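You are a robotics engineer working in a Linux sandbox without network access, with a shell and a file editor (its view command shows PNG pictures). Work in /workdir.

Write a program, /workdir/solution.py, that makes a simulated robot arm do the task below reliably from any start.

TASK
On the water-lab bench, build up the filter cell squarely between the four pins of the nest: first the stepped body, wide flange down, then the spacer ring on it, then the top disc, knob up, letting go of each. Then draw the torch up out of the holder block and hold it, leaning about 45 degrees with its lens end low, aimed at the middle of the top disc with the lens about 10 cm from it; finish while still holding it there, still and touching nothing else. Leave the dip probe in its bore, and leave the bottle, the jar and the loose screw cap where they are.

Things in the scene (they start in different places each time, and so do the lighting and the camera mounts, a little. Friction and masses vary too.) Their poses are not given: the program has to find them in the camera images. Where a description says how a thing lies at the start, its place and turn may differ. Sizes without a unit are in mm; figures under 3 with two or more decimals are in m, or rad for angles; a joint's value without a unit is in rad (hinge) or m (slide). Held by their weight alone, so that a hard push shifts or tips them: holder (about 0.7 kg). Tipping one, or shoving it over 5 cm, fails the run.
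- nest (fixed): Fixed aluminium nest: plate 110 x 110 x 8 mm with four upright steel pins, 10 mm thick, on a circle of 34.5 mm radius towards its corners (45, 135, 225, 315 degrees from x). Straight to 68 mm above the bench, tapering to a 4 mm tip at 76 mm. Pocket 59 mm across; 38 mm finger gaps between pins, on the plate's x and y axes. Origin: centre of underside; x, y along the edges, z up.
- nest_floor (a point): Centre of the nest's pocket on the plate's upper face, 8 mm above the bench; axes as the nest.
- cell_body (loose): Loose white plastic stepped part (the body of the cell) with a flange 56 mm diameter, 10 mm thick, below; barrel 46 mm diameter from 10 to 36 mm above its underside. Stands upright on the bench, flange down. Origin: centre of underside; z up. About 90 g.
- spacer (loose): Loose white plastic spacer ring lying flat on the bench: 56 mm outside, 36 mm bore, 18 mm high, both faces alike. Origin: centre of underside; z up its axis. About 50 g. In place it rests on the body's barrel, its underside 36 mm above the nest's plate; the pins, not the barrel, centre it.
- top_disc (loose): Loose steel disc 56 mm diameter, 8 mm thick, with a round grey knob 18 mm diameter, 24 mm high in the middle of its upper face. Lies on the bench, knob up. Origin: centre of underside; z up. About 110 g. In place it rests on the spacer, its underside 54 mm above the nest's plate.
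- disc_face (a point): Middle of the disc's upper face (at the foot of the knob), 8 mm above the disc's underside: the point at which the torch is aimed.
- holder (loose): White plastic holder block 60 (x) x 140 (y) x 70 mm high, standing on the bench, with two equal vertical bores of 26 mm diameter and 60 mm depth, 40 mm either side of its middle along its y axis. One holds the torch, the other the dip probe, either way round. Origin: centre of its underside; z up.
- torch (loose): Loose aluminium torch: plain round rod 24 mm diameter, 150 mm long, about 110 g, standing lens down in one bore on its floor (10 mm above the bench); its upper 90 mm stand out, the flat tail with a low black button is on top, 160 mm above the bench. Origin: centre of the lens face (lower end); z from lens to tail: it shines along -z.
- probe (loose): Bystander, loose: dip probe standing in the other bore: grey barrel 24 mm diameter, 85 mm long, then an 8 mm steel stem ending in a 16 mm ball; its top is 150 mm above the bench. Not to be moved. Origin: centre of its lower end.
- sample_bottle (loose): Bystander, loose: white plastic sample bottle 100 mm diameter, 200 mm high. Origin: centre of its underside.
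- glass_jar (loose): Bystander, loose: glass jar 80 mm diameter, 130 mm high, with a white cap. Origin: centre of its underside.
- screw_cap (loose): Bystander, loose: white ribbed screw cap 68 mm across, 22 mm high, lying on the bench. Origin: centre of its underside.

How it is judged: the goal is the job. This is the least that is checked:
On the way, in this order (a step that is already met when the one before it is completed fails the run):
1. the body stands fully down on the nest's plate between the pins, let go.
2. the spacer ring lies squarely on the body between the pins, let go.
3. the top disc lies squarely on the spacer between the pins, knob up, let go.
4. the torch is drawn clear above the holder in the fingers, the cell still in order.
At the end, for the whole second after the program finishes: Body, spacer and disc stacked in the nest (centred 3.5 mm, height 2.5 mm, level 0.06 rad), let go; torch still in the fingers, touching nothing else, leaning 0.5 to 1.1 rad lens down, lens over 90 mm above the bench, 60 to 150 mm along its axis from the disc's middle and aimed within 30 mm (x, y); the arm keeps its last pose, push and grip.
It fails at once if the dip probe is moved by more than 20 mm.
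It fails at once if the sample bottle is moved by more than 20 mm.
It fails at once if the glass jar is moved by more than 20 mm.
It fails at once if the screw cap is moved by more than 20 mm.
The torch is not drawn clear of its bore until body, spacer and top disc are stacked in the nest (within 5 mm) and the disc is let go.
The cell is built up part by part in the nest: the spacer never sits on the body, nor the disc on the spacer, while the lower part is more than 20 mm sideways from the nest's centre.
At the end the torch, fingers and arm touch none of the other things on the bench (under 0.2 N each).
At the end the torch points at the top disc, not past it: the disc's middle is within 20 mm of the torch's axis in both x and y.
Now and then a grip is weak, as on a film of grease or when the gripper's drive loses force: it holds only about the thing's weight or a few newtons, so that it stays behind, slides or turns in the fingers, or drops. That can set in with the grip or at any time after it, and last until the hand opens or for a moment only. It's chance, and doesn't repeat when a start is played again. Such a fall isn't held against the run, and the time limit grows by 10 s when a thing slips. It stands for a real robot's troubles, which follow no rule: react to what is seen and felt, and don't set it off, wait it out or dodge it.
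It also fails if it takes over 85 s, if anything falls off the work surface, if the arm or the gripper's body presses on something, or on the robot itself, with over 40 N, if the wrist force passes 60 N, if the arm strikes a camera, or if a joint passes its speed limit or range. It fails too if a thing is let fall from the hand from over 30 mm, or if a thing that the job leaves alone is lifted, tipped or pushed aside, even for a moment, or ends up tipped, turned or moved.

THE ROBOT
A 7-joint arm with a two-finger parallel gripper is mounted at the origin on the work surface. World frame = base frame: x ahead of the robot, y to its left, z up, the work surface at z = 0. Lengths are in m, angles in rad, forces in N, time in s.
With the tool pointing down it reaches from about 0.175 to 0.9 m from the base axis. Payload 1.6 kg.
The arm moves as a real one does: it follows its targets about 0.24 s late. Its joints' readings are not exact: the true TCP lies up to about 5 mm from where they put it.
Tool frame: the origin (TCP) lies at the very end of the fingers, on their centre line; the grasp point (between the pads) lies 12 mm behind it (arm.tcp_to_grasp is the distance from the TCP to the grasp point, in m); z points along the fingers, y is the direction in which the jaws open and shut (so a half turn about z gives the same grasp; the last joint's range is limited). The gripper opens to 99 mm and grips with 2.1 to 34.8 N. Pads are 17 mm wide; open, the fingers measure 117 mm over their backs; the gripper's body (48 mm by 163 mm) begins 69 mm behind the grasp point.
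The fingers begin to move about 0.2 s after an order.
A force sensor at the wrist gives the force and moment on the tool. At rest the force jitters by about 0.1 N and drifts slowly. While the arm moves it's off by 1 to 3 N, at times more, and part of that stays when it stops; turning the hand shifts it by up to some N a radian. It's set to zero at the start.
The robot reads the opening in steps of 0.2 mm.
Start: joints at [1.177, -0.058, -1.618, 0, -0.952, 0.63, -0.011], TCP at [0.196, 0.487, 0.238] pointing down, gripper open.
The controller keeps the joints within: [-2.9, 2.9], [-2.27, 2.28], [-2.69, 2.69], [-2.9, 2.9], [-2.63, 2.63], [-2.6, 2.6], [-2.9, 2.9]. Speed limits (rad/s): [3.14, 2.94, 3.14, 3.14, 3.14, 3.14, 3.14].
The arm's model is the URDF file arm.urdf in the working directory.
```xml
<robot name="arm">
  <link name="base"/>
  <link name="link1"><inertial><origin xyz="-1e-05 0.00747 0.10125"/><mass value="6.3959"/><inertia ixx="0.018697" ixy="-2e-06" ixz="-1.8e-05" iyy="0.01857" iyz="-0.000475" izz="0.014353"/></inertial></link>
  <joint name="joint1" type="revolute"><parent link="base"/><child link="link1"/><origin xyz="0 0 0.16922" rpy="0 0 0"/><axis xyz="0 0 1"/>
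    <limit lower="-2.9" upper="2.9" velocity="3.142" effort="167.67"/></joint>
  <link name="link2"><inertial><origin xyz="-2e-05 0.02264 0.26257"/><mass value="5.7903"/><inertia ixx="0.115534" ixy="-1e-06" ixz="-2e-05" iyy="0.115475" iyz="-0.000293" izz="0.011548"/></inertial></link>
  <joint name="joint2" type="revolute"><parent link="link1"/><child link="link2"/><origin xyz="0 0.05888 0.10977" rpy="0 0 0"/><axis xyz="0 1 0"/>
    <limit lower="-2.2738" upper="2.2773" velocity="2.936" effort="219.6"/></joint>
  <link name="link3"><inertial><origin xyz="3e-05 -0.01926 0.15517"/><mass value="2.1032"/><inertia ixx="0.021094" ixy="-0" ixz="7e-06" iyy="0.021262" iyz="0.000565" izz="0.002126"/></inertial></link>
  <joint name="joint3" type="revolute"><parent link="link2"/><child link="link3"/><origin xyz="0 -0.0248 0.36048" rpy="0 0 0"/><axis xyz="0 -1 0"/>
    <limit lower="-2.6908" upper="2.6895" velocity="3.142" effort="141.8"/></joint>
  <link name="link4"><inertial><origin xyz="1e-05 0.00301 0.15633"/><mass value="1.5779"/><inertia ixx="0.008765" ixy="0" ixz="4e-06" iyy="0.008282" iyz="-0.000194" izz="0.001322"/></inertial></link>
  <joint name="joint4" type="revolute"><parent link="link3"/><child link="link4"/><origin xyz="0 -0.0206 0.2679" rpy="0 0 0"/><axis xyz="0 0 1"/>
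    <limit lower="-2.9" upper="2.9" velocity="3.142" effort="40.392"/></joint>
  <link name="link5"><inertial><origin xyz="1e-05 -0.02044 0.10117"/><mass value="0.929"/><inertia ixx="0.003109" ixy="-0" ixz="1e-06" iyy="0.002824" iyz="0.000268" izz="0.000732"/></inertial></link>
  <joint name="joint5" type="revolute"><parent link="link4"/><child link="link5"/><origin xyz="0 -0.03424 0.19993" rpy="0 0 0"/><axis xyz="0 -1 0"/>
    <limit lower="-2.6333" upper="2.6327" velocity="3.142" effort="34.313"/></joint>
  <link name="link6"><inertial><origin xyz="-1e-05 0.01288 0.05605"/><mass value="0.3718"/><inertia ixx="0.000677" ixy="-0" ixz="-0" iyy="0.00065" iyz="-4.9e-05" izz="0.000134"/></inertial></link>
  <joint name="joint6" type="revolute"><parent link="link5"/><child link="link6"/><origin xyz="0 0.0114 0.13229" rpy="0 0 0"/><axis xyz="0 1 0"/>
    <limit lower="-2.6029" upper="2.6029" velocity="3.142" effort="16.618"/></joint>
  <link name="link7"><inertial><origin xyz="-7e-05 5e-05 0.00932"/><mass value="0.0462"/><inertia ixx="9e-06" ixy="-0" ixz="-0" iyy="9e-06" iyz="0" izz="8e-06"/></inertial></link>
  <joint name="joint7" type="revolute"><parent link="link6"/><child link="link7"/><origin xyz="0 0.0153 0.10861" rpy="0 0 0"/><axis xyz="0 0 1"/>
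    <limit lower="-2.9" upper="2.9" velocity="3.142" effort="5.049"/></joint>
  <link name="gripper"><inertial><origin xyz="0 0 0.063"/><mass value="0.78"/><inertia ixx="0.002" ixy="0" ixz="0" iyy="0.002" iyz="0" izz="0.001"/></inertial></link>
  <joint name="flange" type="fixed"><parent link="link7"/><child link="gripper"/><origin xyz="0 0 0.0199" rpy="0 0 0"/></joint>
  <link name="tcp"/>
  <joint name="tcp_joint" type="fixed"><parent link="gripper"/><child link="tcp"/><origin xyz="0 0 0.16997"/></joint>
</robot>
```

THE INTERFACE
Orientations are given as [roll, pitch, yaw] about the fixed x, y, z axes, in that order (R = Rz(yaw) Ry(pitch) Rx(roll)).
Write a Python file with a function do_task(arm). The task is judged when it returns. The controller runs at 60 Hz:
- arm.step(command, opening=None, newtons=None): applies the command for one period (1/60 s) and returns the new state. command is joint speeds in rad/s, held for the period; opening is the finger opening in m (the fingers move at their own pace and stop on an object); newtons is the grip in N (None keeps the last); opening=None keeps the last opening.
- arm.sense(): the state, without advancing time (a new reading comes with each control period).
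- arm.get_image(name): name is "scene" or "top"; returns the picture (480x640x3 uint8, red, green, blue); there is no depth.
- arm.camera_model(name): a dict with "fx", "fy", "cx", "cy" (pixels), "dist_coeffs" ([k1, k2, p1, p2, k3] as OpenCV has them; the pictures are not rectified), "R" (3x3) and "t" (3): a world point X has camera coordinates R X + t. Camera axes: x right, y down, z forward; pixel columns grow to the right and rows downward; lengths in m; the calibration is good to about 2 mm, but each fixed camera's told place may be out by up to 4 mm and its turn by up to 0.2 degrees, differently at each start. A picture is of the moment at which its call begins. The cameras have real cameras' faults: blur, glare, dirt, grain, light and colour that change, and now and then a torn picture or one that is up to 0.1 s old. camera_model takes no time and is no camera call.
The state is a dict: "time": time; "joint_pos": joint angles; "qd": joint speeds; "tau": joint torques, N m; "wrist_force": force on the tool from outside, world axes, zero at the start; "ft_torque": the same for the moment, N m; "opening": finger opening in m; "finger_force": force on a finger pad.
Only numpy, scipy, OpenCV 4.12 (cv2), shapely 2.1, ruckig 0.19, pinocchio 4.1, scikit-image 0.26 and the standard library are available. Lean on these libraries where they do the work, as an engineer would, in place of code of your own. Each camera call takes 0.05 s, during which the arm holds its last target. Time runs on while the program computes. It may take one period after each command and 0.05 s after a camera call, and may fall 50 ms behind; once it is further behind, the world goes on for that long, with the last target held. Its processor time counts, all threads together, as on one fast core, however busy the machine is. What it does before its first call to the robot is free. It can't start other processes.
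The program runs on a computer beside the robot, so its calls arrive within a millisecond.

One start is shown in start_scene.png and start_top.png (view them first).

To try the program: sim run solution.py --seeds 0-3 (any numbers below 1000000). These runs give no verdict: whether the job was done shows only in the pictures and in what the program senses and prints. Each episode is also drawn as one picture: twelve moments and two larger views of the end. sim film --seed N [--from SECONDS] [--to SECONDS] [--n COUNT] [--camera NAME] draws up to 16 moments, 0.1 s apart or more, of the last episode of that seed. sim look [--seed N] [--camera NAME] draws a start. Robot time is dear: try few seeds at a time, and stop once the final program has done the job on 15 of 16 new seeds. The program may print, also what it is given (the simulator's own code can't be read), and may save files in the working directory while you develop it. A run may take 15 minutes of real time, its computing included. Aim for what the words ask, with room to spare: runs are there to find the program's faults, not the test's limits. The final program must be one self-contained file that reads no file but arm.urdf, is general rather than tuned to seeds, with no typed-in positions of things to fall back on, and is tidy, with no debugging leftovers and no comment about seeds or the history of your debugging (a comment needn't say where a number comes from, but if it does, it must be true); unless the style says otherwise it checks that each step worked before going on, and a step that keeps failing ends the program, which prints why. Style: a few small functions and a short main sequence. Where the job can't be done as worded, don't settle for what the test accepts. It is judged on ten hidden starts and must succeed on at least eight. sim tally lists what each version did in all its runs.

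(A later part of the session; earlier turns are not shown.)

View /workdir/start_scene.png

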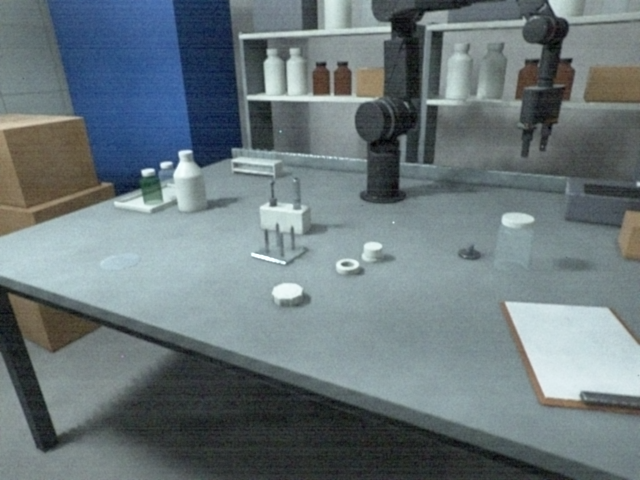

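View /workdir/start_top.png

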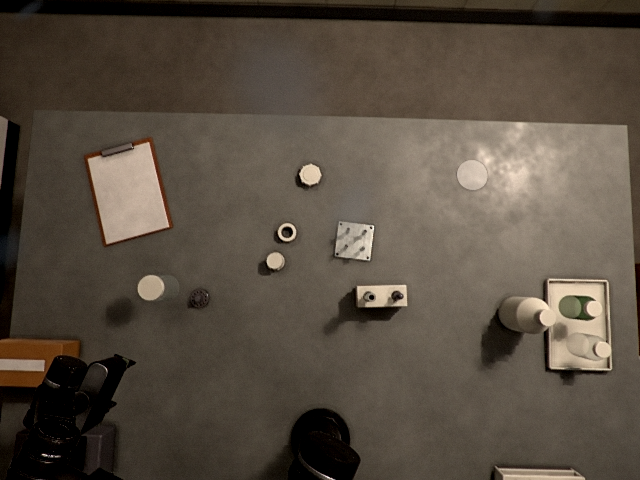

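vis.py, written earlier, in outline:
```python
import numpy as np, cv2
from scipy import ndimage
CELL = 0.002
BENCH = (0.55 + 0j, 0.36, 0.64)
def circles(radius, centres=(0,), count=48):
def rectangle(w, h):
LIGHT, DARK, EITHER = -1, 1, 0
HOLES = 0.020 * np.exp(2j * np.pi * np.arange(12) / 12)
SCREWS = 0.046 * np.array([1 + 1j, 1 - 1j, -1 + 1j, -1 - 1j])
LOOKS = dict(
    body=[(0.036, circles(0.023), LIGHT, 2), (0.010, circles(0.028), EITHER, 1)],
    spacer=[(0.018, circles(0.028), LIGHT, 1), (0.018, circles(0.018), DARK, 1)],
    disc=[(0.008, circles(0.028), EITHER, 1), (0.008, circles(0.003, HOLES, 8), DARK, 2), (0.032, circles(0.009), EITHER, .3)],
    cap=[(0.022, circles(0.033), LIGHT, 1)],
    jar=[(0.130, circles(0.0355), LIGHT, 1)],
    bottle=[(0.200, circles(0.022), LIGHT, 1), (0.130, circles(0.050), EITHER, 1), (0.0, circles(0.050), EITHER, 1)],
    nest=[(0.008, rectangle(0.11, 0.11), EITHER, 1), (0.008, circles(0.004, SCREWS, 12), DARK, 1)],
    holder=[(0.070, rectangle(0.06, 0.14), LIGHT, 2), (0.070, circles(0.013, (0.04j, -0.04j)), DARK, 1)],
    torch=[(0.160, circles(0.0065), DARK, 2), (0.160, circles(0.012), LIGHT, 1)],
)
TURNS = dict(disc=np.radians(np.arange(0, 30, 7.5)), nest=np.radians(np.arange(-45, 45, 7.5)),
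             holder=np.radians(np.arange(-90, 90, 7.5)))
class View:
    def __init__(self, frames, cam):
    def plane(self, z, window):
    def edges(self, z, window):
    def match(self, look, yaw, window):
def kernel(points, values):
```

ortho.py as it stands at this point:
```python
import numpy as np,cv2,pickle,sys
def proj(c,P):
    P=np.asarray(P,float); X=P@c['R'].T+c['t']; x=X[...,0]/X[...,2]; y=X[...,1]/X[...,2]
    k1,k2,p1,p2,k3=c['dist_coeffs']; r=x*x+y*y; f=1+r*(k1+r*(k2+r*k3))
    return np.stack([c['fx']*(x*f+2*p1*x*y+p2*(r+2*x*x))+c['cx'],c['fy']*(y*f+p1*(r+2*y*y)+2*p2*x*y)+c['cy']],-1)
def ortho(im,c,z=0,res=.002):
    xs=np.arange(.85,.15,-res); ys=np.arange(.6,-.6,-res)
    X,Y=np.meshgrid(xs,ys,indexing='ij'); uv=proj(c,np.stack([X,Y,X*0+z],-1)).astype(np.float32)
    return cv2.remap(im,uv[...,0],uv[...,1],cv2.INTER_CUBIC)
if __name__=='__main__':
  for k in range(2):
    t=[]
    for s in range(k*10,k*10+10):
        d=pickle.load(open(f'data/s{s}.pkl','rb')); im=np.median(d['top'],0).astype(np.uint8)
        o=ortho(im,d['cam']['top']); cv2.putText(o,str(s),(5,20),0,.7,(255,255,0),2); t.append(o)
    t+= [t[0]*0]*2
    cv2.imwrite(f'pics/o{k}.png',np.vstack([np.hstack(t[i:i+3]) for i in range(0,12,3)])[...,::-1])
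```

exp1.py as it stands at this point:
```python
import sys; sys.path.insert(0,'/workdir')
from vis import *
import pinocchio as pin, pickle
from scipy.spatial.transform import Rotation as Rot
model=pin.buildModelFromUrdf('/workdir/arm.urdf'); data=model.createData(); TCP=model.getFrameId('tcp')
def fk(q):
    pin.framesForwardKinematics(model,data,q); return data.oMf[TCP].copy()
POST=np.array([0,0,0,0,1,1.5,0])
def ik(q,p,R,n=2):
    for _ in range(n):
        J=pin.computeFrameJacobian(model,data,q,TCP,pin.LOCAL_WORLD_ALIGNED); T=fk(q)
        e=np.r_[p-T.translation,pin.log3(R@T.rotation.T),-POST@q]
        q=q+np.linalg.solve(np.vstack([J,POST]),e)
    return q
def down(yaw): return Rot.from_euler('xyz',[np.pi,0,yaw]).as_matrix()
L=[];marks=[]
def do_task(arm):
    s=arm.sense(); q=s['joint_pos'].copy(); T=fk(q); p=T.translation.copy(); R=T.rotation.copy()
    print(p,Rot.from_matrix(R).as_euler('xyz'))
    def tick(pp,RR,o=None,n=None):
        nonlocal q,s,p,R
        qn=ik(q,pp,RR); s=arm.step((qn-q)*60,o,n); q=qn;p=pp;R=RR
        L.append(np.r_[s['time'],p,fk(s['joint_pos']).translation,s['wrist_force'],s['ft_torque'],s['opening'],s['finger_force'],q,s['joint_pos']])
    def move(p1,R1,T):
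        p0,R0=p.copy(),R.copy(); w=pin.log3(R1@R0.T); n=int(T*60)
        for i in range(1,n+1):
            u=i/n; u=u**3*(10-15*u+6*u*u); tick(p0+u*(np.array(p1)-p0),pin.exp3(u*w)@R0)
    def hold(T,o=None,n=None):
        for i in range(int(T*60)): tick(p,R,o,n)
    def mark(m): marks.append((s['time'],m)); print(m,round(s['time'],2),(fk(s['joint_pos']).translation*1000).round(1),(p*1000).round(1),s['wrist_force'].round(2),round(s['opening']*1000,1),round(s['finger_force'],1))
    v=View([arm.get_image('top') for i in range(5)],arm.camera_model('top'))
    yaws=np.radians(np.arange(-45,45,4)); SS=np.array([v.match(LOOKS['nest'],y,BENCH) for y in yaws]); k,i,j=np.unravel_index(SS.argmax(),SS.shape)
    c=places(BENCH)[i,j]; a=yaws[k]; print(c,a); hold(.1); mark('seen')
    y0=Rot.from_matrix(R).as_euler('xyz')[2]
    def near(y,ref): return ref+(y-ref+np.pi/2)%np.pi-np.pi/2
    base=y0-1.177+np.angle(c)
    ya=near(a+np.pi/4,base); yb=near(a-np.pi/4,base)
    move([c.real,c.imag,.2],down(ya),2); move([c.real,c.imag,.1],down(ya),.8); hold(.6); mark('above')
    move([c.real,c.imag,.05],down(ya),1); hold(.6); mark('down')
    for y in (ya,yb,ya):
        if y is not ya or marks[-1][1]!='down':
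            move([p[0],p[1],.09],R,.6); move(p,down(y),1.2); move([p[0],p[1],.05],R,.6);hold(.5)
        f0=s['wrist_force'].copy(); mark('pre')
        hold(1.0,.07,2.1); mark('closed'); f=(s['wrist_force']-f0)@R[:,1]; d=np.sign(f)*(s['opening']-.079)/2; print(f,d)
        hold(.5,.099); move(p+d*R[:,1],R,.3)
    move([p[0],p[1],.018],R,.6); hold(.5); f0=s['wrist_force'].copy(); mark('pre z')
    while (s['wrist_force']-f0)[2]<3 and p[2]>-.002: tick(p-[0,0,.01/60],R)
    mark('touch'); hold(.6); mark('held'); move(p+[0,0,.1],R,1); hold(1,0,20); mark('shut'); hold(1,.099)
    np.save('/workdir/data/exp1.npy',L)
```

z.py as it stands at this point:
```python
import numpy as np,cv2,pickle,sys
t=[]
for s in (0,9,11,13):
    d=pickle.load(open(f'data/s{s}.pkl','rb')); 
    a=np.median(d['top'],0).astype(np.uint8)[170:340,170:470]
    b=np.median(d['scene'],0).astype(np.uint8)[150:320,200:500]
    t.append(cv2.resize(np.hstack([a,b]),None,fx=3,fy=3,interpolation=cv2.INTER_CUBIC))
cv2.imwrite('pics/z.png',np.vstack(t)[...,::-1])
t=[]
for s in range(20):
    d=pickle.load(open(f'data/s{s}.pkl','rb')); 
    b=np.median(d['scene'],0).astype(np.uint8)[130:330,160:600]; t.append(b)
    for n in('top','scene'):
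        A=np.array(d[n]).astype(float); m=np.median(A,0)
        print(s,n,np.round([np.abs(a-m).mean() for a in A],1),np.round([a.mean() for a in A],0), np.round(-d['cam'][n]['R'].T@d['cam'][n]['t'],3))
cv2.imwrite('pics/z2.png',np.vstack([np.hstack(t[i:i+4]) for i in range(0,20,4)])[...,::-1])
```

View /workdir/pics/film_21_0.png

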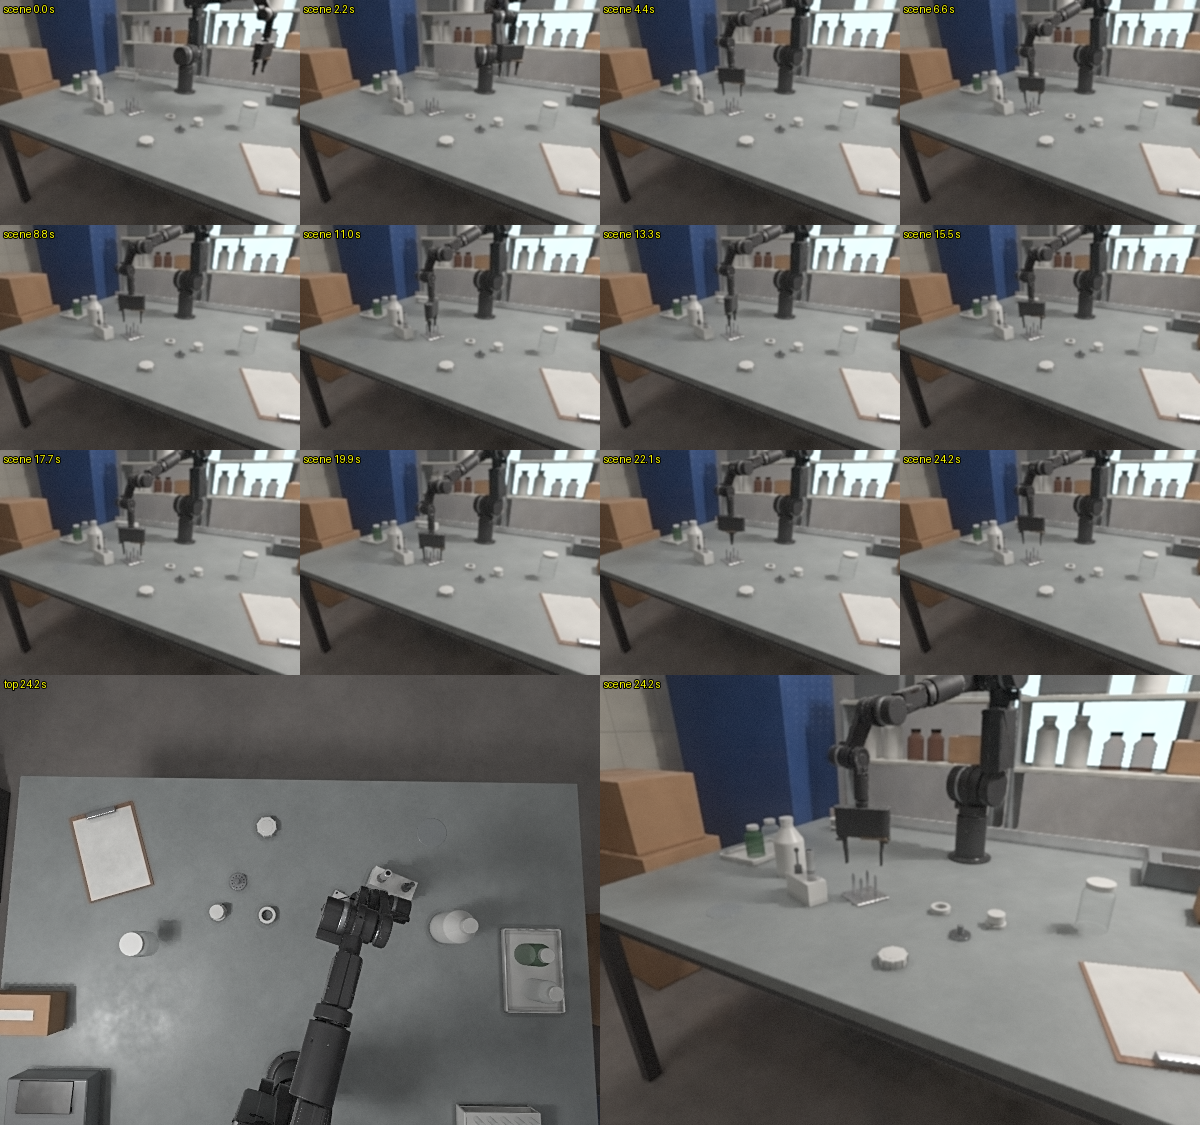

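```bash
cd /workdir; cat > t3.py <<'E'
import numpy as np
from scipy.signal import lfilter
L=np.load('data/exp1.npy'); m=L[:,0]<6; qc=L[m,15:22]-L[0,15:22]; q=L[m,22:29]-L[0,22:29]
for j in (0,1,2,6):
    best=[]
    for d in range(0,16):
        for tau in np.arange(.005,.25,.005):
            a=np.exp(-1/60/tau); y=lfilter([0]*d+[1-a],[1,-a],qc[:,j]); best.append((np.std(y-q[:,j]),d,tau))
    print(j,min(best))
m=(L[:,0]>19.2)&(L[:,0]<19.7); print(np.c_[L[m,0],L[m,3]*1e3,L[m,6]*1e3,L[m,9]].round(2))
m=(L[:,0]>10.95)&(L[:,0]<11.3); print(np.c_[L[m,0],L[m,13]*1e3,L[m,4]*1e3,L[m,7],L[m,14]].round(2))
E
python3 t3.py
cat > t4.py <<'E'
from vis import *; import pickle
res=pickle.load(open('res.pkl','rb')); tiles=[]
def rod(r,L):
    t=np.linspace(-L,L,25); return np.r_[t+1j*r,t-1j*r],np.repeat([1j,-1j],25)
for s in range(20):
    d=pickle.load(open(f'data/s{s}.pkl','rb')); v=View(d['top'],d['cam']['top']); w=View(d['scene'],d['cam']['scene'])
    c,a=res[s]['holder']; eye=-w.cam['R'].T@w.cam['t']; o=[]
    for e in (1,-1):
        b=c+e*.04j*np.exp(1j*a); win=(b,.08,.08); near=abs(places(win)-b)<.012; look=np.angle(eye[0]+1j*eye[1]-b)
        o.append([v.match(LOOKS['torch'],0,win)[abs(places(win)-b)<.008].max(), w.match([(.118,rod(.012,.05),0,1)],look,win)[near].max(), w.match([(.118,rod(.005,.05),DARK,1)],look,win)[near].max(), w.match([(.118,rod(.012,.05),DARK,1)],look,win)[near].max()])
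        t=np.linspace(-.03,.03,60); zz=np.linspace(.18,.06,120); Z,T=np.meshgrid(zz,t,indexing='ij'); p=b+1j*np.exp(1j*look)*T
        from ortho import proj
        im=cv2.remap(w.gray,proj(w.cam,np.dstack([p.real,p.imag,Z])).astype(np.float32),None,cv2.INTER_CUBIC); tiles.append(cv2.resize(im,None,fx=2,fy=2))
    o=np.array(o); print(s,o.round(2).tolist(),(o[0]-o[1]).round(2))
cv2.imwrite('pics/z.png',np.vstack([np.hstack(tiles[i:i+10]) for i in range(0,40,10)]))
E
python3 t4.py
```

View /workdir/pics/z.png

```text
0 (np.float64(0.0011859068743935272), 7, np.float64(0.125))
1 (np.float64(0.001782553639593291), 8, np.float64(0.11))
2 (np.float64(0.0011428014420520492), 7, np.float64(0.13))
6 (np.float64(0.0003490569312763396), 6, np.float64(0.14500000000000002))
[[19.21  9.83 12.14  0.35]
 [19.23  9.67 12.01  0.47]
 [19.24  9.5  11.82  0.24]
 [19.26  9.33 11.68  0.09]
 [19.27  9.17 11.51  0.08]
 [19.29  9.   11.34  0.04]
 [19.31  8.83 11.17  0.08]
 [19.32  8.67 11.04  4.93]
 [19.34  8.67 10.99  8.57]
 [19.36  8.67 10.97 12.15]
 [19.38  8.67 10.98 12.51]
 [19.39  8.67 10.96 12.22]
 [19.41  8.67 10.97 12.16]
 [19.42  8.67 10.96 12.17]
 [19.44  8.67 10.95 12.65]
 [19.46  8.67 10.94 13.21]
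 [19.48  8.67 10.94 13.96]
 [19.49  8.67 10.96 14.88]
 [19.51  8.67 10.92 15.61]
 [19.52  8.67 10.93 16.13]
 [19.54  8.67 10.92 16.52]
 [19.56  8.67 10.93 16.71]
 [19.58  8.67 10.93 16.84]
 [19.59  8.67 10.92 16.96]
 [19.61  8.67 10.94 17.08]
 [19.62  8.67 10.93 17.24]
 [19.64  8.67 10.95 17.48]
 [19.66  8.67 10.92 17.61]
 [19.68  8.67 10.93 17.68]
 [19.69  8.67 10.92 17.83]]
[[ 10.96  99.05 528.29   1.91   0.  ]
 [ 10.98  99.05 528.26   1.8    0.  ]
 [ 10.99  99.05 528.25   1.72   0.  ]
 [ 11.01  98.09 528.25   1.79   0.  ]
 [ 11.02  95.92 528.25   1.79   0.  ]
 [ 11.04  93.27 528.24   1.81   0.  ]
 [ 11.06  89.89 528.23   1.87   0.  ]
 [ 11.08  86.28 528.23   1.73   0.  ]
 [ 11.09  84.83 528.69   5.22   2.38]
 [ 11.11  83.87 529.21   5.4    2.22]
 [ 11.12  82.9  529.61   5.74   2.16]
 [ 11.14  82.42 529.84   5.74   2.15]
 [ 11.16  82.18 529.95   5.51   2.11]
 [ 11.18  82.18 529.98   5.4    2.1 ]
 [ 11.19  81.94 530.01   5.43   2.1 ]
 [ 11.21  81.94 530.06   5.51   2.1 ]
 [ 11.22  81.94 530.05   5.55   2.1 ]
 [ 11.24  81.94 530.06   5.51   2.1 ]
 [ 11.26  81.94 530.06   5.44   2.1 ]
 [ 11.28  81.94 530.06   5.38   2.1 ]
 [ 11.29  81.94 530.06   5.45   2.1 ]]
0 [[0.7900000214576721, 0.5199999809265137, 0.8100000023841858, 0.6499999761581421], [0.44999998807907104, 0.7900000214576721, 0.8799999952316284, 0.3199999928474426]] [ 0.33 -0.26 -0.07  0.33]
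1 [[0.3700000047683716, 0.44999998807907104, 0.9399999976158142, 0.44999998807907104], [0.9399999976158142, 0.7599999904632568, 0.7099999785423279, 0.8700000047683716]] [-0.56 -0.31  0.24 -0.42]
2 [[0.3799999952316284, 0.47999998927116394, 0.9800000190734863, 0.5099999904632568], [0.6000000238418579, 0.6899999976158142, 0.800000011920929, 0.8199999928474426]] [-0.22 -0.21  0.18 -0.31]
3 [[0.3400000035762787, 0.5299999713897705, 0.9900000095367432, 0.5600000023841858], [0.550000011920929, 0.9399999976158142, 0.949999988079071, 0.9700000286102295]] [-0.21 -0.42  0.04 -0.41]
4 [[0.46000000834465027, 0.5, 0.9900000095367432, 0.5400000214576721], [0.949999988079071, 0.4300000071525574, 0.3199999928474426, 0.5400000214576721]] [-0.49  0.07  0.66 -0.  ]
5 [[0.6399999856948853, 0.5099999904632568, 0.8199999928474426, 0.6499999761581421], [0.49000000953674316, 0.47999998927116394, 0.9700000286102295, 0.5]] [ 0.15  0.03 -0.15  0.14]
6 [[0.27000001072883606, 0.5099999904632568, 0.9900000095367432, 0.5299999713897705], [0.8199999928474426, 0.9399999976158142, 0.7900000214576721, 0.9700000286102295]] [-0.55 -0.43  0.2  -0.44]
7 [[0.44999998807907104, 0.5199999809265137, 0.9399999976158142, 0.47999998927116394], [0.75, 0.3799999952316284, 0.6499999761581421, 0.6100000143051147]] [-0.29  0.14  0.29 -0.13]
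8 [[0.3199999928474426, 0.5099999904632568, 1.0, 0.47999998927116394], [0.8199999928474426, 0.9800000190734863, 0.8700000047683716, 0.9900000095367432]] [-0.5  -0.48  0.13 -0.52]
9 [[0.7799999713897705, 0.6299999952316284, 0.5699999928474426, 0.7900000214576721], [0.23000000417232513, 0.3799999952316284, 0.49000000953674316, 0.5600000023841858]] [0.56 0.26 0.08 0.23]
10 [[0.6800000071525574, 0.8199999928474426, 0.6899999976158142, 0.9100000262260437], [0.47999998927116394, 0.4699999988079071, 0.949999988079071, 0.5699999928474426]] [ 0.19  0.35 -0.27  0.33]
11 [[0.4099999964237213, 0.5099999904632568, 0.9900000095367432, 0.5899999737739563], [0.4300000071525574, 0.8799999952316284, 0.23999999463558197, 0.9399999976158142]] [-0.02 -0.38  0.74 -0.35]
12 [[0.3199999928474426, 0.5299999713897705, 0.9900000095367432, 0.5299999713897705], [0.8199999928474426, 0.6600000262260437, 0.49000000953674316, 0.6700000166893005]] [-0.5  -0.14  0.5  -0.15]
13 [[0.6600000262260437, 0.949999988079071, 0.949999988079071, 0.9700000286102295], [0.28999999165534973, 0.49000000953674316, 0.9800000190734863, 0.5099999904632568]] [ 0.36  0.46 -0.04  0.46]
14 [[0.6800000071525574, 0.8600000143051147, 0.5699999928474426, 0.9300000071525574], [0.49000000953674316, 0.28999999165534973, 0.6600000262260437, 0.41999998688697815]] [ 0.19  0.57 -0.09  0.51]
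15 [[0.5799999833106995, 0.949999988079071, 0.8999999761581421, 0.9800000190734863], [0.33000001311302185, 0.49000000953674316, 0.9900000095367432, 0.5]] [ 0.25  0.46 -0.09  0.48]
16 [[0.33000001311302185, 0.47999998927116394, 0.9800000190734863, 0.46000000834465027], [0.8899999856948853, 0.9700000286102295, 0.699999988079071, 0.9800000190734863]] [-0.56 -0.48  0.28 -0.52]
17 [[0.6299999952316284, 0.5299999713897705, 0.9100000262260437, 0.5600000023841858], [0.1599999964237213, 0.46000000834465027, 0.8700000047683716, 0.5099999904632568]] [0.47 0.07 0.04 0.05]
18 [[0.7099999785423279, 0.949999988079071, 0.6299999952316284, 0.9800000190734863], [0.3799999952316284, 0.5199999809265137, 0.8700000047683716, 0.7099999785423279]] [ 0.32  0.44 -0.24  0.27]
19 [[0.4099999964237213, 0.8299999833106995, 0.9900000095367432, 0.5299999713897705], [0.9599999785423279, 0.7900000214576721, 0.6100000143051147, 0.8899999856948853]] [-0.55  0.04  0.38 -0.35]
[ WARN:0@3.071] global loadsave.cpp:1063 imwrite_ Unsupported depth image for selected encoder is fallbacked to CV_8U.
```

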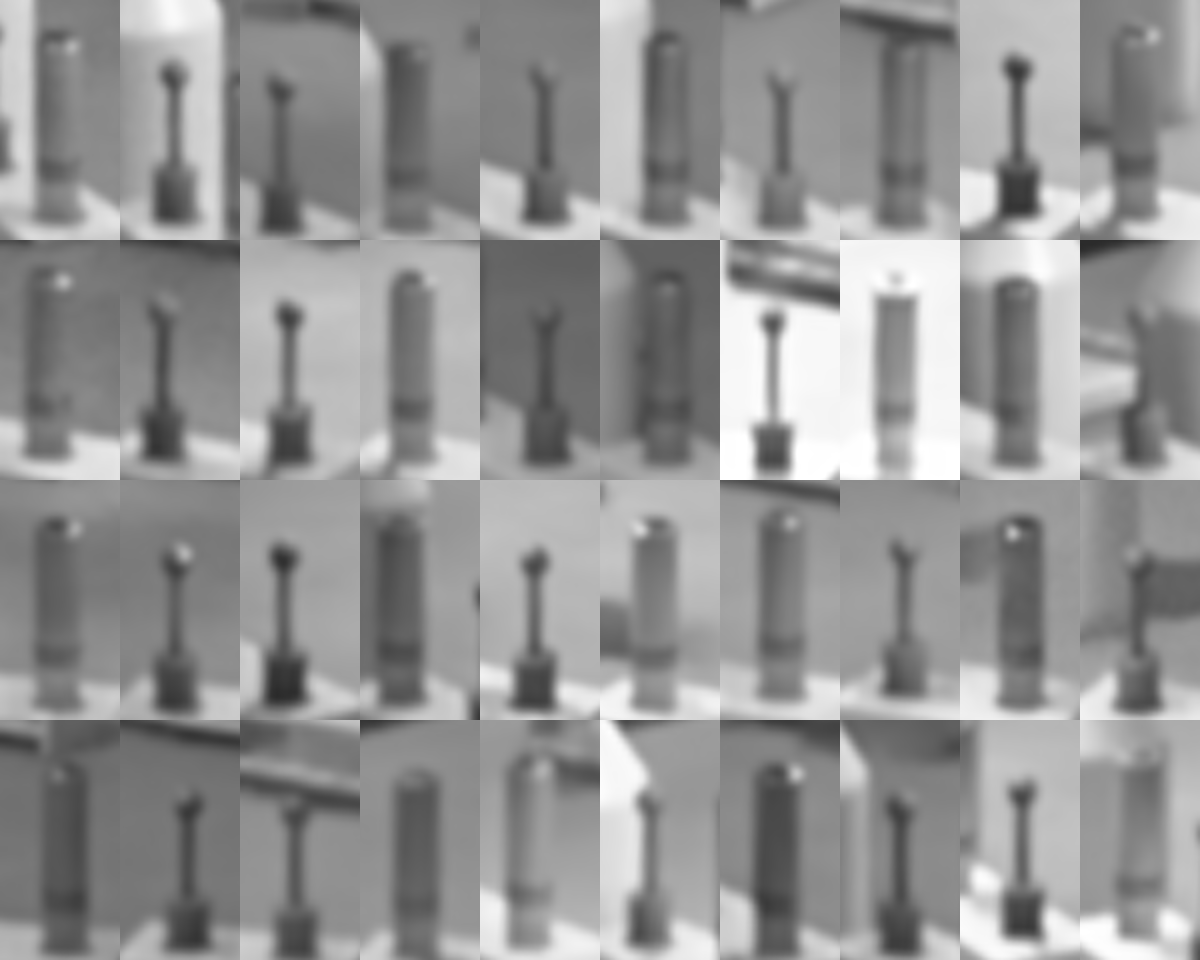

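```bash
cd /workdir; cat > solution.py <<'E'
"""Stack the filter cell in its nest, then hold the torch aimed at the top disc.

Units are m, rad, N and s. Places on the bench are complex numbers x + iy.
"""
from collections import namedtuple
from dataclasses import dataclass

import cv2
import numpy as np
import pinocchio as pin
import shapely
from ruckig import InputParameter, OutputParameter, Result, Ruckig, Synchronization
from scipy.ndimage import maximum_filter

# width: where it is gripped; grip_z, face_z: heights above its underside of the fingertips when
# gripping and of the face that is felt afterwards with face_opening; seat_z: underside in the nest.
Part = namedtuple("Part", "name width grip_z face_z face_opening seat_z")
PARTS = [Part("body", 0.046, 0.014, 0.036, 0.020, 0.008),
         Part("spacer", 0.056, 0.004, 0.018, 0.038, 0.044),
         Part("disc", 0.018, 0.012, 0.008, 0.030, 0.062)]
PLATE_Z, PIN_TOP, PIN_CIRCLE, PIN_SPAN = 0.008, 0.076, 0.0345, 0.079
DISC_FACE_Z = 0.070
TORCH_WIDTH, TORCH_LENGTH, TORCH_FOOT_Z, TORCH_GRIP_Z = 0.024, 0.150, 0.010, 0.095
LEAN, LENS_DISTANCE = np.pi / 4, 0.100
CARRY_Z, TRAVEL_Z = 0.100, 0.220
OPEN, FINGER_ROOM = 0.099, 0.022
SOFT, FIRM, TIGHT = 2.1, 15.0, 30.0
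ATTEMPTS = 4


class Failure(Exception):
    """A step that cannot be completed."""


# ---------------------------------------------------------------- seeing

CELL = 0.002
BENCH = (0.55 + 0j, 0.34, 0.62)  # search window: centre and half sizes
LIGHT, DARK, EITHER = -1, 1, 0  # shade inside an outline against the outside


def circles(radius, centres=(0,), count=48):
    normals = np.exp(2j * np.pi * np.arange(count) / count)
    return np.concatenate([c + radius * normals for c in centres]), np.tile(normals, len(centres))


def sides(length, width):
    along = np.linspace(-0.45, 0.45, 30) * length
    return np.r_[along + 0.5j * width, along - 0.5j * width], np.repeat([1j, -1j], len(along))


def rectangle(x, y):
    return tuple(np.r_[a, 1j * b] for a, b in zip(sides(x, y), sides(y, x)))


# A look is a list of level outlines: (height, (points, outward normals), shade, weight).
DISC_HOLES = 0.020 * np.exp(2j * np.pi * np.arange(12) / 12)
NEST_SCREWS = 0.046 * np.array([1 + 1j, 1 - 1j, -1 + 1j, -1 - 1j])
LOOKS = {
    "nest": [(0.008, rectangle(0.11, 0.11), EITHER, 1), (0.008, circles(0.004, NEST_SCREWS, 12), DARK, 1)],
    "holder": [(0.070, rectangle(0.06, 0.14), LIGHT, 2), (0.070, circles(0.013, (0.04j, -0.04j)), DARK, 1)],
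    "spacer": [(0.018, circles(0.028), LIGHT, 1), (0.018, circles(0.018), DARK, 1)],
    "cap": [(0.022, circles(0.033), LIGHT, 1)],
    "body": [(0.036, circles(0.023), LIGHT, 2), (0.010, circles(0.028), EITHER, 1)],
    "disc": [(0.008, circles(0.028), EITHER, 1), (0.008, circles(0.003, DISC_HOLES, 8), DARK, 2)],
    "bottle": [(0.200, circles(0.022), LIGHT, 1), (0.130, circles(0.050), EITHER, 1), (0, circles(0.050), EITHER, 1)],
    "jar": [(0.130, circles(0.0355), LIGHT, 1)],
}
TURNS = {"nest": np.radians(np.arange(-45, 45, 5)), "holder": np.radians(np.arange(-90, 90, 9)),
         "disc": np.radians(np.arange(0, 30, 7.5))}
SIZES = {"nest": (0.078, 0.076), "holder": (0.076, 0.070), "spacer": (0.028, 0.018), "cap": (0.034, 0.022),
         "body": (0.028, 0.036), "disc": (0.028, 0.032), "bottle": (0.050, 0.200), "jar": (0.040, 0.130)}
Sighting = namedtuple("Sighting", "at yaw score")


def places(window):
    centre, half_x, half_y = window
    rows, cols = (np.arange(round(2 * half / CELL) + 1) * CELL - half for half in (half_x, half_y))
    return centre + rows[:, None] + 1j * cols


def kernel(points, values):
    """Spread values at the given points over a grid of cells."""
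    half = int(np.abs(points).max() / CELL) + 1
    cells = np.arange(-half, half + 1)[:, None]
    rows, cols = (np.clip(1 - abs(cells - p / CELL), 0, 1) for p in (points.real, points.imag))
    return ((rows * values) @ cols.T / len(points)).astype(np.complex64)


class View:
    """One camera's picture, averaged over several frames, in which outlines are sought."""

    def __init__(self, arm, name, frames):
        cam = arm.camera_model(name)
        self.R, self.t, self.distortion = (np.array(cam[key]) for key in ("R", "t", "dist_coeffs"))
        self.K = np.array([[cam["fx"], 0, cam["cx"]], [0, cam["fy"], cam["cy"]], [0, 0, 1]])
        self.eye = complex(*(-self.R.T @ self.t)[:2])
        mix = np.full((1, 3), 1 / (3 * frames))
        self.gray = sum(cv2.transform(arm.get_image(name).astype(np.float32), mix) for _ in range(frames))
        self.cache = {}

    def edges(self, z, window):
        """Edge directions in the picture rectified onto the level z, with contrast evened out."""
        if (z, window) not in self.cache:
            grid = places(window)
            to_world = [[0, CELL, grid[0, 0].real], [CELL, 0, grid[0, 0].imag], [0, 0, z]]
            to_camera = self.R @ to_world + np.outer(self.t, [0, 0, 1])
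            maps = cv2.initUndistortRectifyMap(self.K, self.distortion, np.linalg.inv(to_camera), np.eye(3),
                                               grid.shape[::-1], cv2.CV_32FC1)
            level = cv2.remap(self.gray, *maps, cv2.INTER_CUBIC, borderMode=cv2.BORDER_REPLICATE)
            level = cv2.GaussianBlur(level, (0, 0), 0.7)
            slope = (cv2.Sobel(level, -1, 0, 1) + 1j * cv2.Sobel(level, -1, 1, 0)) / 8
            size = np.abs(slope)
            self.cache[z, window] = slope / np.sqrt(size ** 2 + (3 * np.median(size[::4, ::4]) + 1) ** 2)
        return self.cache[z, window]

    def match(self, look, window, yaw=0.0):
        """How well the look fits at every place in the window, up to 1."""
        turn, kernels, score = np.exp(1j * yaw), {}, 0
        for z, (points, normals), shade, weight in look:
            wanted = shade * normals * turn if shade else (normals * turn) ** 2
            kernels.setdefault((z, bool(shade)), []).append((points * turn, wanted * weight / len(points)))
        for (z, signed), outlines in kernels.items():
            points, wanted = map(np.concatenate, zip(*outlines))
            k = kernel(points, wanted * len(points))
            field = self.edges(z, window) if signed else self.edges(z, window) ** 2
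            score = score + cv2.filter2D(field.real, -1, k.real) + cv2.filter2D(field.imag, -1, k.imag)
        return score / sum(outline[3] for outline in look)


def best_near(view, look, at, yaws=(0.0,), reach=0.008):
    """The best fit of a look close to a place, to a fraction of a cell."""
    window = (at, 0.1, 0.1)
    grid = places(window)
    scores = np.array([view.match(look, window, yaw) for yaw in yaws]) - (abs(grid - at) > reach)
    weights = np.clip(scores - (scores.max() - 0.1), 0, None)
    return Sighting(np.average(grid, weights=weights.sum(0)), np.average(yaws, weights=weights.sum((1, 2))),
                    float(scores.max()))


def find(name, top, side, others):
    """Find a thing anywhere on the bench that the others leave free."""
    look, yaws, grid = LOOKS[name], TURNS.get(name, [0.0]), places(BENCH)
    scores = np.array([top.match(look, BENCH, yaw) for yaw in yaws])
    total = scores.max(0)
    if name in ("spacer", "cap", "body", "jar"):  # white tops can be lost in glare from above
        total = total + maximum_filter(side.match(look, BENCH), 11)
    for other, seen in others.items():
        total[abs(grid - seen.at) < min(SIZES[other][0] + 0.015, 0.05)] = -1
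    row, col = np.unravel_index(total.argmax(), total.shape)
    yaw = yaws[scores[:, row, col].argmax()]
    return best_near(top, look, grid[row, col], yaw + np.radians(np.arange(-6, 7, 2) if name in TURNS else [0]))


def find_torch(top, side, holder):
    """The places of torch and probe: the torch has a black button on top and no thin stem."""
    def inspect(bore):
        button = best_near(top, [(0.160, circles(0.0065), DARK, 1)], bore)
        thick, thin = (best_near(side, [(0.118, sides(0.1, width), DARK, 1)], bore, [np.angle(side.eye - bore)], 0.012)
                       for width in (TORCH_WIDTH, 0.010))
        return button.score + thick.score - thin.score

    bores = [holder.at + end * 0.04j * np.exp(1j * holder.yaw) for end in (1, -1)]
    return sorted(bores, key=inspect, reverse=True)


@dataclass
class Bench:
    """What is known of the bench. The arm reads a place seen at p, height z, as p + shift, z + rise."""
    seen: dict
    torch: complex
    probe: complex
    shift: complex = 0j
    rise: float = 0.0

    @property
    def nest(self):
        return self.seen["nest"].at + self.shift

    def obstacles(self, apart_from):
        """Outlines and heights of the things that the hand must keep clear of."""
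        nest = self.seen["nest"]
        pins = nest.at + PIN_CIRCLE * np.exp(1j * (nest.yaw + np.pi / 4 + np.pi / 2 * np.arange(4)))
        things = [(s.at, *SIZES[name]) for name, s in self.seen.items() if name not in (apart_from, "nest")]
        things += [(at, 0.005, PIN_TOP) for at in pins] + [(self.probe, 0.012, 0.150)]
        things += [(self.torch, 0.012, 0.160)] * (apart_from != "torch")
        return [(shapely.Point(at.real, at.imag).buffer(radius), height) for at, radius, height in things]


def survey(arm):
    top, side = View(arm, "top", 8), View(arm, "scene", 4)
    seen = {}
    for name in LOOKS:
        seen[name] = find(name, top, side, seen)
        if seen[name].score < 0.35 and name not in ("jar", "bottle", "cap"):
            raise Failure(f"the {name} is not to be seen")
    return Bench(seen, *find_torch(top, side, seen["holder"]))


# ---------------------------------------------------------------- moving

DT = 1 / 60
LEAD = 0.11  # the part of the arm's lag that aiming ahead makes up for
POSTURE = np.array([0, 0, 0, 0, 1, 1.5, 0])  # POSTURE @ q = 0 takes up the spare joint
JAWS_ALONG_X = np.array([[0, 1, 0], [1, 0, 0], [0, 0, -1.0]])


class Hand:
    """Moves the tool in straight lines. A pose is (x, y, z, roll, lean, yaw), yaw being the jaws' heading."""

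    def __init__(self, arm):
        self.model = pin.buildModelFromUrdf("arm.urdf")
        self.data, self.frame = self.model.createData(), self.model.getFrameId("tcp")
        self.arm, self.state = arm, arm.sense()
        self.q = np.array(self.state["joint_pos"])
        self.opening, self.newtons = OPEN, SOFT
        self.ruckig, self.plan, self.next = Ruckig(6, DT), InputParameter(6), OutputParameter(6)
        self.plan.synchronization = Synchronization.Phase
        self.plan.max_velocity = [0.1] * 6
        self.plan.max_acceleration = [1.5] * 3 + [4, 4, 6]
        self.plan.max_jerk = [10] * 3 + [20, 20, 40]
        start = [*self.tcp, 0, 0, self.q[0] - self.q[6] + np.pi / 2]
        self.plan.current_position = self.plan.target_position = start

    def placement(self, q):
        pin.framesForwardKinematics(self.model, self.data, q)
        return self.data.oMf[self.frame].copy()

    @property
    def tcp(self):
        return self.placement(np.array(self.state["joint_pos"])).translation

    @property
    def goal(self):
        return np.array(self.plan.target_position)

    @property
    def force(self):
        return np.array(self.state["wrist_force"])

    def tick(self):
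        """Advance one control period; True once the planned path has ended."""
        ended = self.ruckig.update(self.plan, self.next) == Result.Finished
        self.next.pass_to_input(self.plan)
        pose = np.array(self.next.new_position) + LEAD * np.array(self.next.new_velocity)
        now = self.placement(self.q)
        turn = pin.log3(pin.rpy.rpyToMatrix(pose[3:]) @ JAWS_ALONG_X @ now.rotation.T)
        jacobian = pin.computeFrameJacobian(self.model, self.data, self.q, self.frame, pin.LOCAL_WORLD_ALIGNED)
        error = np.r_[pose[:3] - now.translation, turn, -POSTURE @ self.q]
        speeds = np.linalg.solve(np.vstack([jacobian, POSTURE]), error) / DT
        speeds /= max(1, np.max(abs(speeds) / (0.85 * self.model.velocityLimit)))
        self.q = self.q + speeds * DT
        self.state = self.arm.step(speeds, self.opening, self.newtons)
        return ended

    def wait(self, seconds):
        """Keep still and return the mean wrist force."""
        return np.mean([(self.tick(), self.force)[1] for _ in range(round(seconds / DT))], axis=0)

    def move(self, at=None, z=None, yaw=None, lean=None, speed=0.45, blend=0.0, until=lambda: False):
        """Move, returning when within blend of the goal; False if until() ended the move."""
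        goal, start = self.goal, np.array(self.plan.current_position)
        goal[:2] = goal[:2] if at is None else (at.real, at.imag)
        for index, value in ((2, z), (4, lean), (5, yaw)):
            goal[index] = goal[index] if value is None else value
        on_the_spot = np.linalg.norm(goal[:2] - start[:2]) < 0.05
        self.plan.target_position = goal
        self.plan.max_velocity = [speed] * 3 + [1.0, 1.0, 2.2 if on_the_spot else 1.3]
        while not until():
            if self.tick() or np.linalg.norm((goal - self.plan.current_position) * [1, 1, 1, .1, .1, .1]) < blend:
                return True
        return False

    def lower(self, z, speed, limit):
        """Go down to z; on meeting a force, stop and return the height of the touch, else None."""
        rest = self.force[2]
        if self.move(z=z, speed=speed, until=lambda: self.force[2] - rest > limit):
            return None
        touch, pose = self.tcp[2], self.goal
        pose[2] = touch
        self.plan.current_position = self.plan.target_position = pose
        self.plan.current_velocity = self.plan.current_acceleration = [0.0] * 6
        return touch

    def fingers(self, opening, newtons=None):
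        """Open or shut the fingers and return the opening at which they stop."""
        self.opening, self.newtons = opening, newtons or self.newtons
        self.wait(0.25)
        for _ in range(20):
            before = self.state["opening"]
            self.wait(0.05)
            if abs(self.state["opening"] - before) < 0.0003:
                break
        return self.state["opening"]

    def holds(self, width):
        return self.state["opening"] > width - 0.004

    def handy(self, yaw, at, step=np.pi):
        """Of the headings yaw + k * step, the nearest to the present one that suits the last joint."""
        middle = np.angle(at) + np.pi / 2
        options = yaw + step * np.arange(-8, 9)
        return min(options[abs(options - middle) < 1.9], key=lambda y: abs(y - self.goal[5]))


def clearance(obstacles, at, z, yaw, opening):
    """The least distance from the fingers and the gripper's body to anything that reaches their height."""
    gaps = []
    for length, width, bottom in ((opening + 0.018, 0.017, z), (0.163, 0.048, z + 0.081)):
        corners = at + np.exp(1j * yaw) * (np.array([1, 1, -1, -1]) * length + np.array([1j, -1j, -1j, 1j]) * width) / 2
        outline = shapely.Polygon(np.c_[corners.real, corners.imag])
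        gaps += [outline.distance(shape) for shape, height in obstacles if height > bottom - 0.005]
    return min(gaps, default=1.0)


def clear_yaw(hand, obstacles, at, z, opening, sweep=(0.0,)):
    """The jaws' heading with room around it over the sweep and little turning, and that room."""
    def room(yaw):
        return min(clearance(obstacles, at, z, yaw + turn, opening) for turn in sweep)

    options = [hand.handy(yaw, at) for yaw in np.radians(np.arange(0, 180, 10))]
    yaw = max(options, key=lambda y: min(room(y), 0.025) - 0.002 * abs(y - hand.goal[5]))
    return yaw, room(yaw)


# ---------------------------------------------------------------- the job

def feel_pins(hand):
    """Shut softly on two opposite pins; return how far their middle is from the goal along the jaws."""
    hand.wait(0.2)
    rest = hand.wait(0.1)
    opening = hand.fingers(PIN_SPAN - 0.006, SOFT)
    push = hand.wait(0.1) - rest
    if opening < PIN_SPAN - 0.002:
        raise Failure("the nest's pins are not where they were seen")
    jaws = np.exp(1j * hand.goal[5])
    side = np.clip((complex(*push[:2]) / jaws).real / SOFT, -1, 1)
    offset = (complex(*(hand.tcp - hand.goal[:3])[:2]) / jaws).real + side * (opening - PIN_SPAN) / 2
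    hand.fingers(OPEN)
    return offset * jaws


def touch_nest(hand, bench):
    """Find the nest's centre and height by touch, which ties the camera's frame to the arm's."""
    middle = hand.handy(bench.seen["nest"].yaw, bench.nest, np.pi / 2)
    quarter = np.copysign(np.pi / 4, middle - hand.goal[5])
    hand.move(bench.nest, TRAVEL_Z, middle - quarter, blend=0.05)
    hand.move(z=PIN_TOP + 0.012)
    for count in range(4):
        if hand.lower(0.050, 0.06, 6) is not None:
            raise Failure("the fingers do not pass the nest's pins")
        offset = feel_pins(hand)
        bench.shift += offset
        print(f"pins {offset * 1000:.1f} t={hand.state['time']:.1f}")
        if count and abs(offset) < 0.006:
            break
        hand.move(bench.nest, PIN_TOP + 0.008, blend=0.005)
        hand.move(yaw=middle + quarter * (-1) ** count)
    hand.move(bench.nest, PLATE_Z + 0.008, speed=0.1)
    touch = hand.lower(PLATE_Z - 0.010, 0.010, 3)
    if touch is None:
        raise Failure("the nest's plate cannot be felt")
    bench.rise = touch - PLATE_Z
    print(f"rise {bench.rise * 1000:.1f} t={hand.state['time']:.1f}")
    hand.move(z=CARRY_Z + 0.01, blend=0.02)


def pick(hand, bench, part):
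    """Grip a part, centring it first with a soft pinch at right angles if there is room to turn."""
    seen, opening = bench.seen[part.name].at, part.width + FINGER_ROOM
    obstacles = bench.obstacles(part.name)
    middle, room = clear_yaw(hand, obstacles, seen, part.grip_z, opening, np.linspace(-1, 1, 5) * np.pi / 4)
    quarter = np.copysign(np.pi / 4, middle - hand.goal[5])
    if room < 0.003:
        middle, quarter = clear_yaw(hand, obstacles, seen, part.grip_z, opening)[0], 0
    hand.opening = opening
    hand.move(seen + bench.shift, bench.rise + CARRY_Z + 0.01, middle - quarter, blend=0.02)
    hand.move(z=bench.rise + 0.045, blend=0.004)
    touch = hand.lower(bench.rise + part.grip_z, 0.06, 6)
    if touch is not None:
        print("touch at pick", touch)
        hand.move(z=touch + 0.002)
    if quarter:
        w = hand.fingers(part.width - 0.008, SOFT)
        print(f"pinch {w * 1000:.1f} room {room:.3f}")
        hand.fingers(opening)
        hand.move(yaw=middle + quarter)
    w = hand.fingers(0.0, FIRM)
    print(f"grip {w * 1000:.1f} t={hand.state['time']:.1f}")
    return abs(w - part.width) < 0.003


def insert(hand, bench, part):
    """Carry the gripped part over the pins and set it down between them; False if it is lost."""
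    def lost():
        return not hand.holds(part.width)

    base = bench.rise + part.grip_z
    yaw = hand.handy(bench.seen["nest"].yaw, bench.nest, np.pi / 2)
    if not (hand.move(z=base + CARRY_Z, speed=0.25, blend=0.02, until=lost)
            and hand.move(bench.nest, yaw=yaw, speed=0.35, until=lost)):
        return False
    hand.move(z=base + PIN_TOP + 0.003, speed=0.1, blend=0.002)
    touch = hand.lower(base + part.seat_z + 0.003, 0.04, 8)
    if touch is None:
        touch = hand.lower(base + part.seat_z - 0.005, 0.012, 3)
    print(f"touchdown {touch and (touch - base - part.seat_z) * 1000} t={hand.state['time']:.1f}")
    return not lost()


def seated(hand, bench, part):
    """Feel with the fingertips whether the part's upper face is at its proper height in the nest."""
    face = bench.rise + part.seat_z + part.face_z
    hand.move(z=face + 0.005)
    if hand.fingers(part.face_opening, SOFT) > part.face_opening + 0.002:
        hand.fingers(part.width + FINGER_ROOM)
        return False
    touch = hand.lower(face - 0.004, 0.010, 3)
    print(f"face {touch and (touch - face) * 1000} t={hand.state['time']:.1f}")
    return touch is not None and abs(touch - face) < 0.002


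def look_again(hand):
    """Draw the hand back towards the base, out of the way, and take new pictures."""
    here = complex(*hand.goal[:2])
    hand.move(z=max(hand.goal[2], TRAVEL_Z), blend=0.04)
    hand.move(0.28 * here / abs(here), lean=0)
    return View(hand.arm, "top", 5), View(hand.arm, "scene", 3)


def stack(hand, bench, part):
    for _ in range(ATTEMPTS):
        carried = pick(hand, bench, part) and insert(hand, bench, part)
        hand.fingers(part.width + FINGER_ROOM)
        if carried and seated(hand, bench, part):
            del bench.seen[part.name]
            hand.move(z=bench.rise + CARRY_Z + 0.01, blend=0.01)
            return
        print(f"the {part.name} did not get into the nest; looking for it t={hand.state['time']:.1f}")
        others = {name: seen for name, seen in bench.seen.items() if name != part.name}
        bench.seen[part.name] = find(part.name, *look_again(hand), others)
        print(bench.seen[part.name])
    raise Failure(f"the {part.name} could not be put in the nest")


def draw_torch(hand, bench):
    """Grip the torch deep down and draw it straight up; False if it stays behind."""
    opening = TORCH_WIDTH + FINGER_ROOM
    yaw, room = clear_yaw(hand, bench.obstacles("torch"), bench.torch, TORCH_GRIP_Z, opening)
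    hand.opening = opening
    hand.move(z=bench.rise + 0.190, blend=0.01)
    hand.move(bench.torch + bench.shift, yaw=yaw, blend=0.003)
    if hand.lower(bench.rise + TORCH_GRIP_Z, 0.08, 5) is not None:
        return False
    hand.wait(0.15)
    rest = hand.wait(0.1)
    w = hand.fingers(0.0, SOFT)
    print(f"torch {w * 1000:.1f} room {room:.3f} push {(hand.wait(0.1) - rest).round(1)}")
    hand.fingers(0.0, TIGHT)
    return hand.move(z=bench.rise + 0.250, speed=0.15, blend=0.005, until=lambda: not hand.holds(TORCH_WIDTH))


def aim_torch(hand, bench):
    """Lean the torch in the plane of the jaws, so that it rests on the lower finger, and point it at the disc."""
    heading = np.angle(bench.nest) + np.radians(105)
    reach = LENS_DISTANCE + TORCH_GRIP_Z - TORCH_FOOT_Z
    def lost():
        return not hand.holds(TORCH_WIDTH)
    at = bench.nest + reach * np.sin(LEAN) * np.exp(1j * heading)
    return (hand.move(at, yaw=heading, speed=0.3, blend=0.05, until=lost)
            and hand.move(z=bench.rise + DISC_FACE_Z + reach * np.cos(LEAN), lean=LEAN, speed=0.1, until=lost))


def shine(hand, bench):
    for _ in range(ATTEMPTS):
        if draw_torch(hand, bench) and aim_torch(hand, bench):
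            hand.wait(0.6)
            return
        print("torch lost")
        hand.fingers(TORCH_WIDTH + FINGER_ROOM)
        look_again(hand)
    raise Failure("the torch could not be held")


def do_task(arm):
    hand = Hand(arm)
    try:
        bench = survey(arm)
        touch_nest(hand, bench)
        for part in PARTS:
            stack(hand, bench, part)
        shine(hand, bench)
        print("done: the cell is stacked and the torch is aimed at it")
    except Failure as failure:
        print(f"stopped: {failure}")
E
cat > t5.py <<'E'
import solution as S, pickle, time, numpy as np, cv2, sys
cv2.setNumThreads(1)
class A:
    def __init__(s,d): s.d=d; s.i=0
    def camera_model(s,n): return s.d['cam'][n]
    def get_image(s,n): s.i+=1; return s.d[n][s.i%6]
if __name__=='__main__':
  for s in range(20):
    d=pickle.load(open(f'data/s{s}.pkl','rb')); t=time.process_time(); b=S.survey(A(d))
    print(s,' '.join(f'{k[:3]} {v.at.real:.3f},{v.at.imag:.3f} {v.score*100:.0f}|' for k,v in b.seen.items()),'L' if b.torch.imag>b.probe.imag else 'R',round(time.process_time()-t,1))
E
OMP_NUM_THREADS=1 python3 t5.py
```

```text
0 nes 0.528,-0.151 94| hol 0.615,-0.303 89| spa 0.513,0.094 99| cap 0.806,0.102 97| bod 0.521,0.256 89| dis 0.623,0.194 63| bot 0.479,-0.485 75| jar 0.416,0.483 98| L 2.7
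1 nes 0.496,-0.058 92| hol 0.471,-0.339 86| spa 0.628,0.306 99| cap 0.783,0.109 96| bod 0.493,0.220 91| dis 0.535,0.372 69| bot 0.428,-0.496 69| jar 0.406,0.491 98| R 2.4
2 nes 0.613,-0.080 88| hol 0.526,-0.252 75| spa 0.626,0.308 99| cap 0.819,0.133 96| bod 0.491,0.297 88| dis 0.490,0.067 67| bot 0.391,-0.480 71| jar 0.416,0.497 98| R 2.4
3 nes 0.466,0.028 92| hol 0.454,-0.180 86| spa 0.570,0.312 99| cap 0.740,0.073 95| bod 0.596,0.152 86| dis 0.504,0.160 70| bot 0.397,-0.562 59| jar 0.398,0.529 99| R 2.9
4 nes 0.558,0.057 85| hol 0.657,-0.200 90| spa 0.546,0.219 99| cap 0.738,0.053 97| bod 0.436,0.202 79| dis 0.418,0.376 63| bot 0.394,-0.488 68| jar 0.375,0.503 98| R 2.6
5 nes 0.678,0.006 90| hol 0.479,-0.188 86| spa 0.411,0.254 98| cap 0.785,0.161 96| bod 0.535,0.221 87| dis 0.508,0.304 75| bot 0.458,-0.529 67| jar 0.353,0.513 92| L 2.8
6 nes 0.540,0.067 87| hol 0.517,-0.228 79| spa 0.589,0.346 99| cap 0.804,0.106 94| bod 0.440,0.165 92| dis 0.550,0.268 58| bot 0.412,-0.519 59| jar 0.394,0.492 95| R 2.8
7 nes 0.516,-0.085 88| hol 0.538,-0.327 79| spa 0.550,0.335 99| cap 0.814,0.081 96| bod 0.615,0.125 91| dis 0.422,0.278 74| bot 0.460,-0.518 64| jar 0.398,0.472 99| R 2.8
8 nes 0.572,0.014 93| hol 0.433,-0.346 81| spa 0.636,0.154 99| cap 0.754,0.061 96| bod 0.420,0.299 95| dis 0.442,0.120 79| bot 0.453,-0.548 61| jar 0.370,0.526 98| R 2.7
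9 nes 0.540,0.002 85| hol 0.503,-0.392 73| spa 0.357,0.369 83| cap 0.750,0.077 93| bod 0.513,0.243 67| dis 0.612,0.276 66| bot 0.379,-0.479 52| jar 0.340,0.485 41| L 2.7
10 nes 0.479,0.017 86| hol 0.544,-0.161 88| spa 0.593,0.194 99| cap 0.741,0.122 96| bod 0.379,0.385 83| dis 0.446,0.194 76| bot 0.400,-0.498 74| jar 0.364,0.485 98| L 2.8
11 nes 0.469,-0.078 89| hol 0.528,-0.359 60| spa 0.535,0.054 98| cap 0.761,0.104 94| bod 0.597,0.270 80| dis 0.384,0.192 69| bot 0.398,-0.555 48| jar 0.407,0.456 94| R 2.5
12 nes 0.514,-0.041 92| hol 0.659,-0.182 85| spa 0.572,0.271 99| cap 0.724,0.167 97| bod 0.551,0.090 95| dis 0.538,0.376 80| bot 0.472,-0.535 47| jar 0.374,0.547 98| R 2.9
13 nes 0.694,-0.106 85| hol 0.488,-0.265 88| spa 0.389,0.338 98| cap 0.824,0.151 96| bod 0.554,0.262 85| dis 0.468,0.216 79| bot 0.459,-0.528 63| jar 0.361,0.513 97| L 2.2
14 nes 0.512,-0.146 87| hol 0.677,-0.190 87| spa 0.682,0.182 99| cap 0.815,0.112 96| bod 0.531,0.289 93| dis 0.560,0.084 82| bot 0.495,-0.484 63| jar 0.446,0.464 98| L 2.5
15 nes 0.684,-0.017 88| hol 0.478,-0.189 94| spa 0.509,0.029 99| cap 0.749,0.097 97| bod 0.464,0.281 97| dis 0.586,0.346 85| bot 0.421,-0.552 59| jar 0.397,0.476 98| L 2.8
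16 nes 0.624,-0.005 85| hol 0.400,-0.357 80| spa 0.610,0.241 99| cap 0.819,0.098 96| bod 0.518,0.133 92| dis 0.384,0.350 62| bot 0.421,-0.519 50| jar 0.318,0.494 97| R 2.7
17 nes 0.522,-0.093 88| hol 0.415,-0.367 88| spa 0.525,0.112 99| cap 0.732,0.100 96| bod 0.591,0.314 88| dis 0.455,0.169 66| bot 0.356,-0.512 65| jar 0.362,0.518 98| L 2.6
18 nes 0.648,0.091 88| hol 0.490,-0.301 65| spa 0.539,0.209 96| cap 0.762,0.163 94| bod 0.538,0.316 70| dis 0.428,0.332 63| bot 0.422,-0.475 56| jar 0.386,0.539 83| L 2.3
19 nes 0.548,-0.073 94| hol 0.540,-0.355 78| spa 0.493,0.268 99| cap 0.797,0.150 97| bod 0.508,0.147 97| dis 0.438,0.364 73| bot 0.414,-0.539 57| jar 0.429,0.519 99| R 2.7
```

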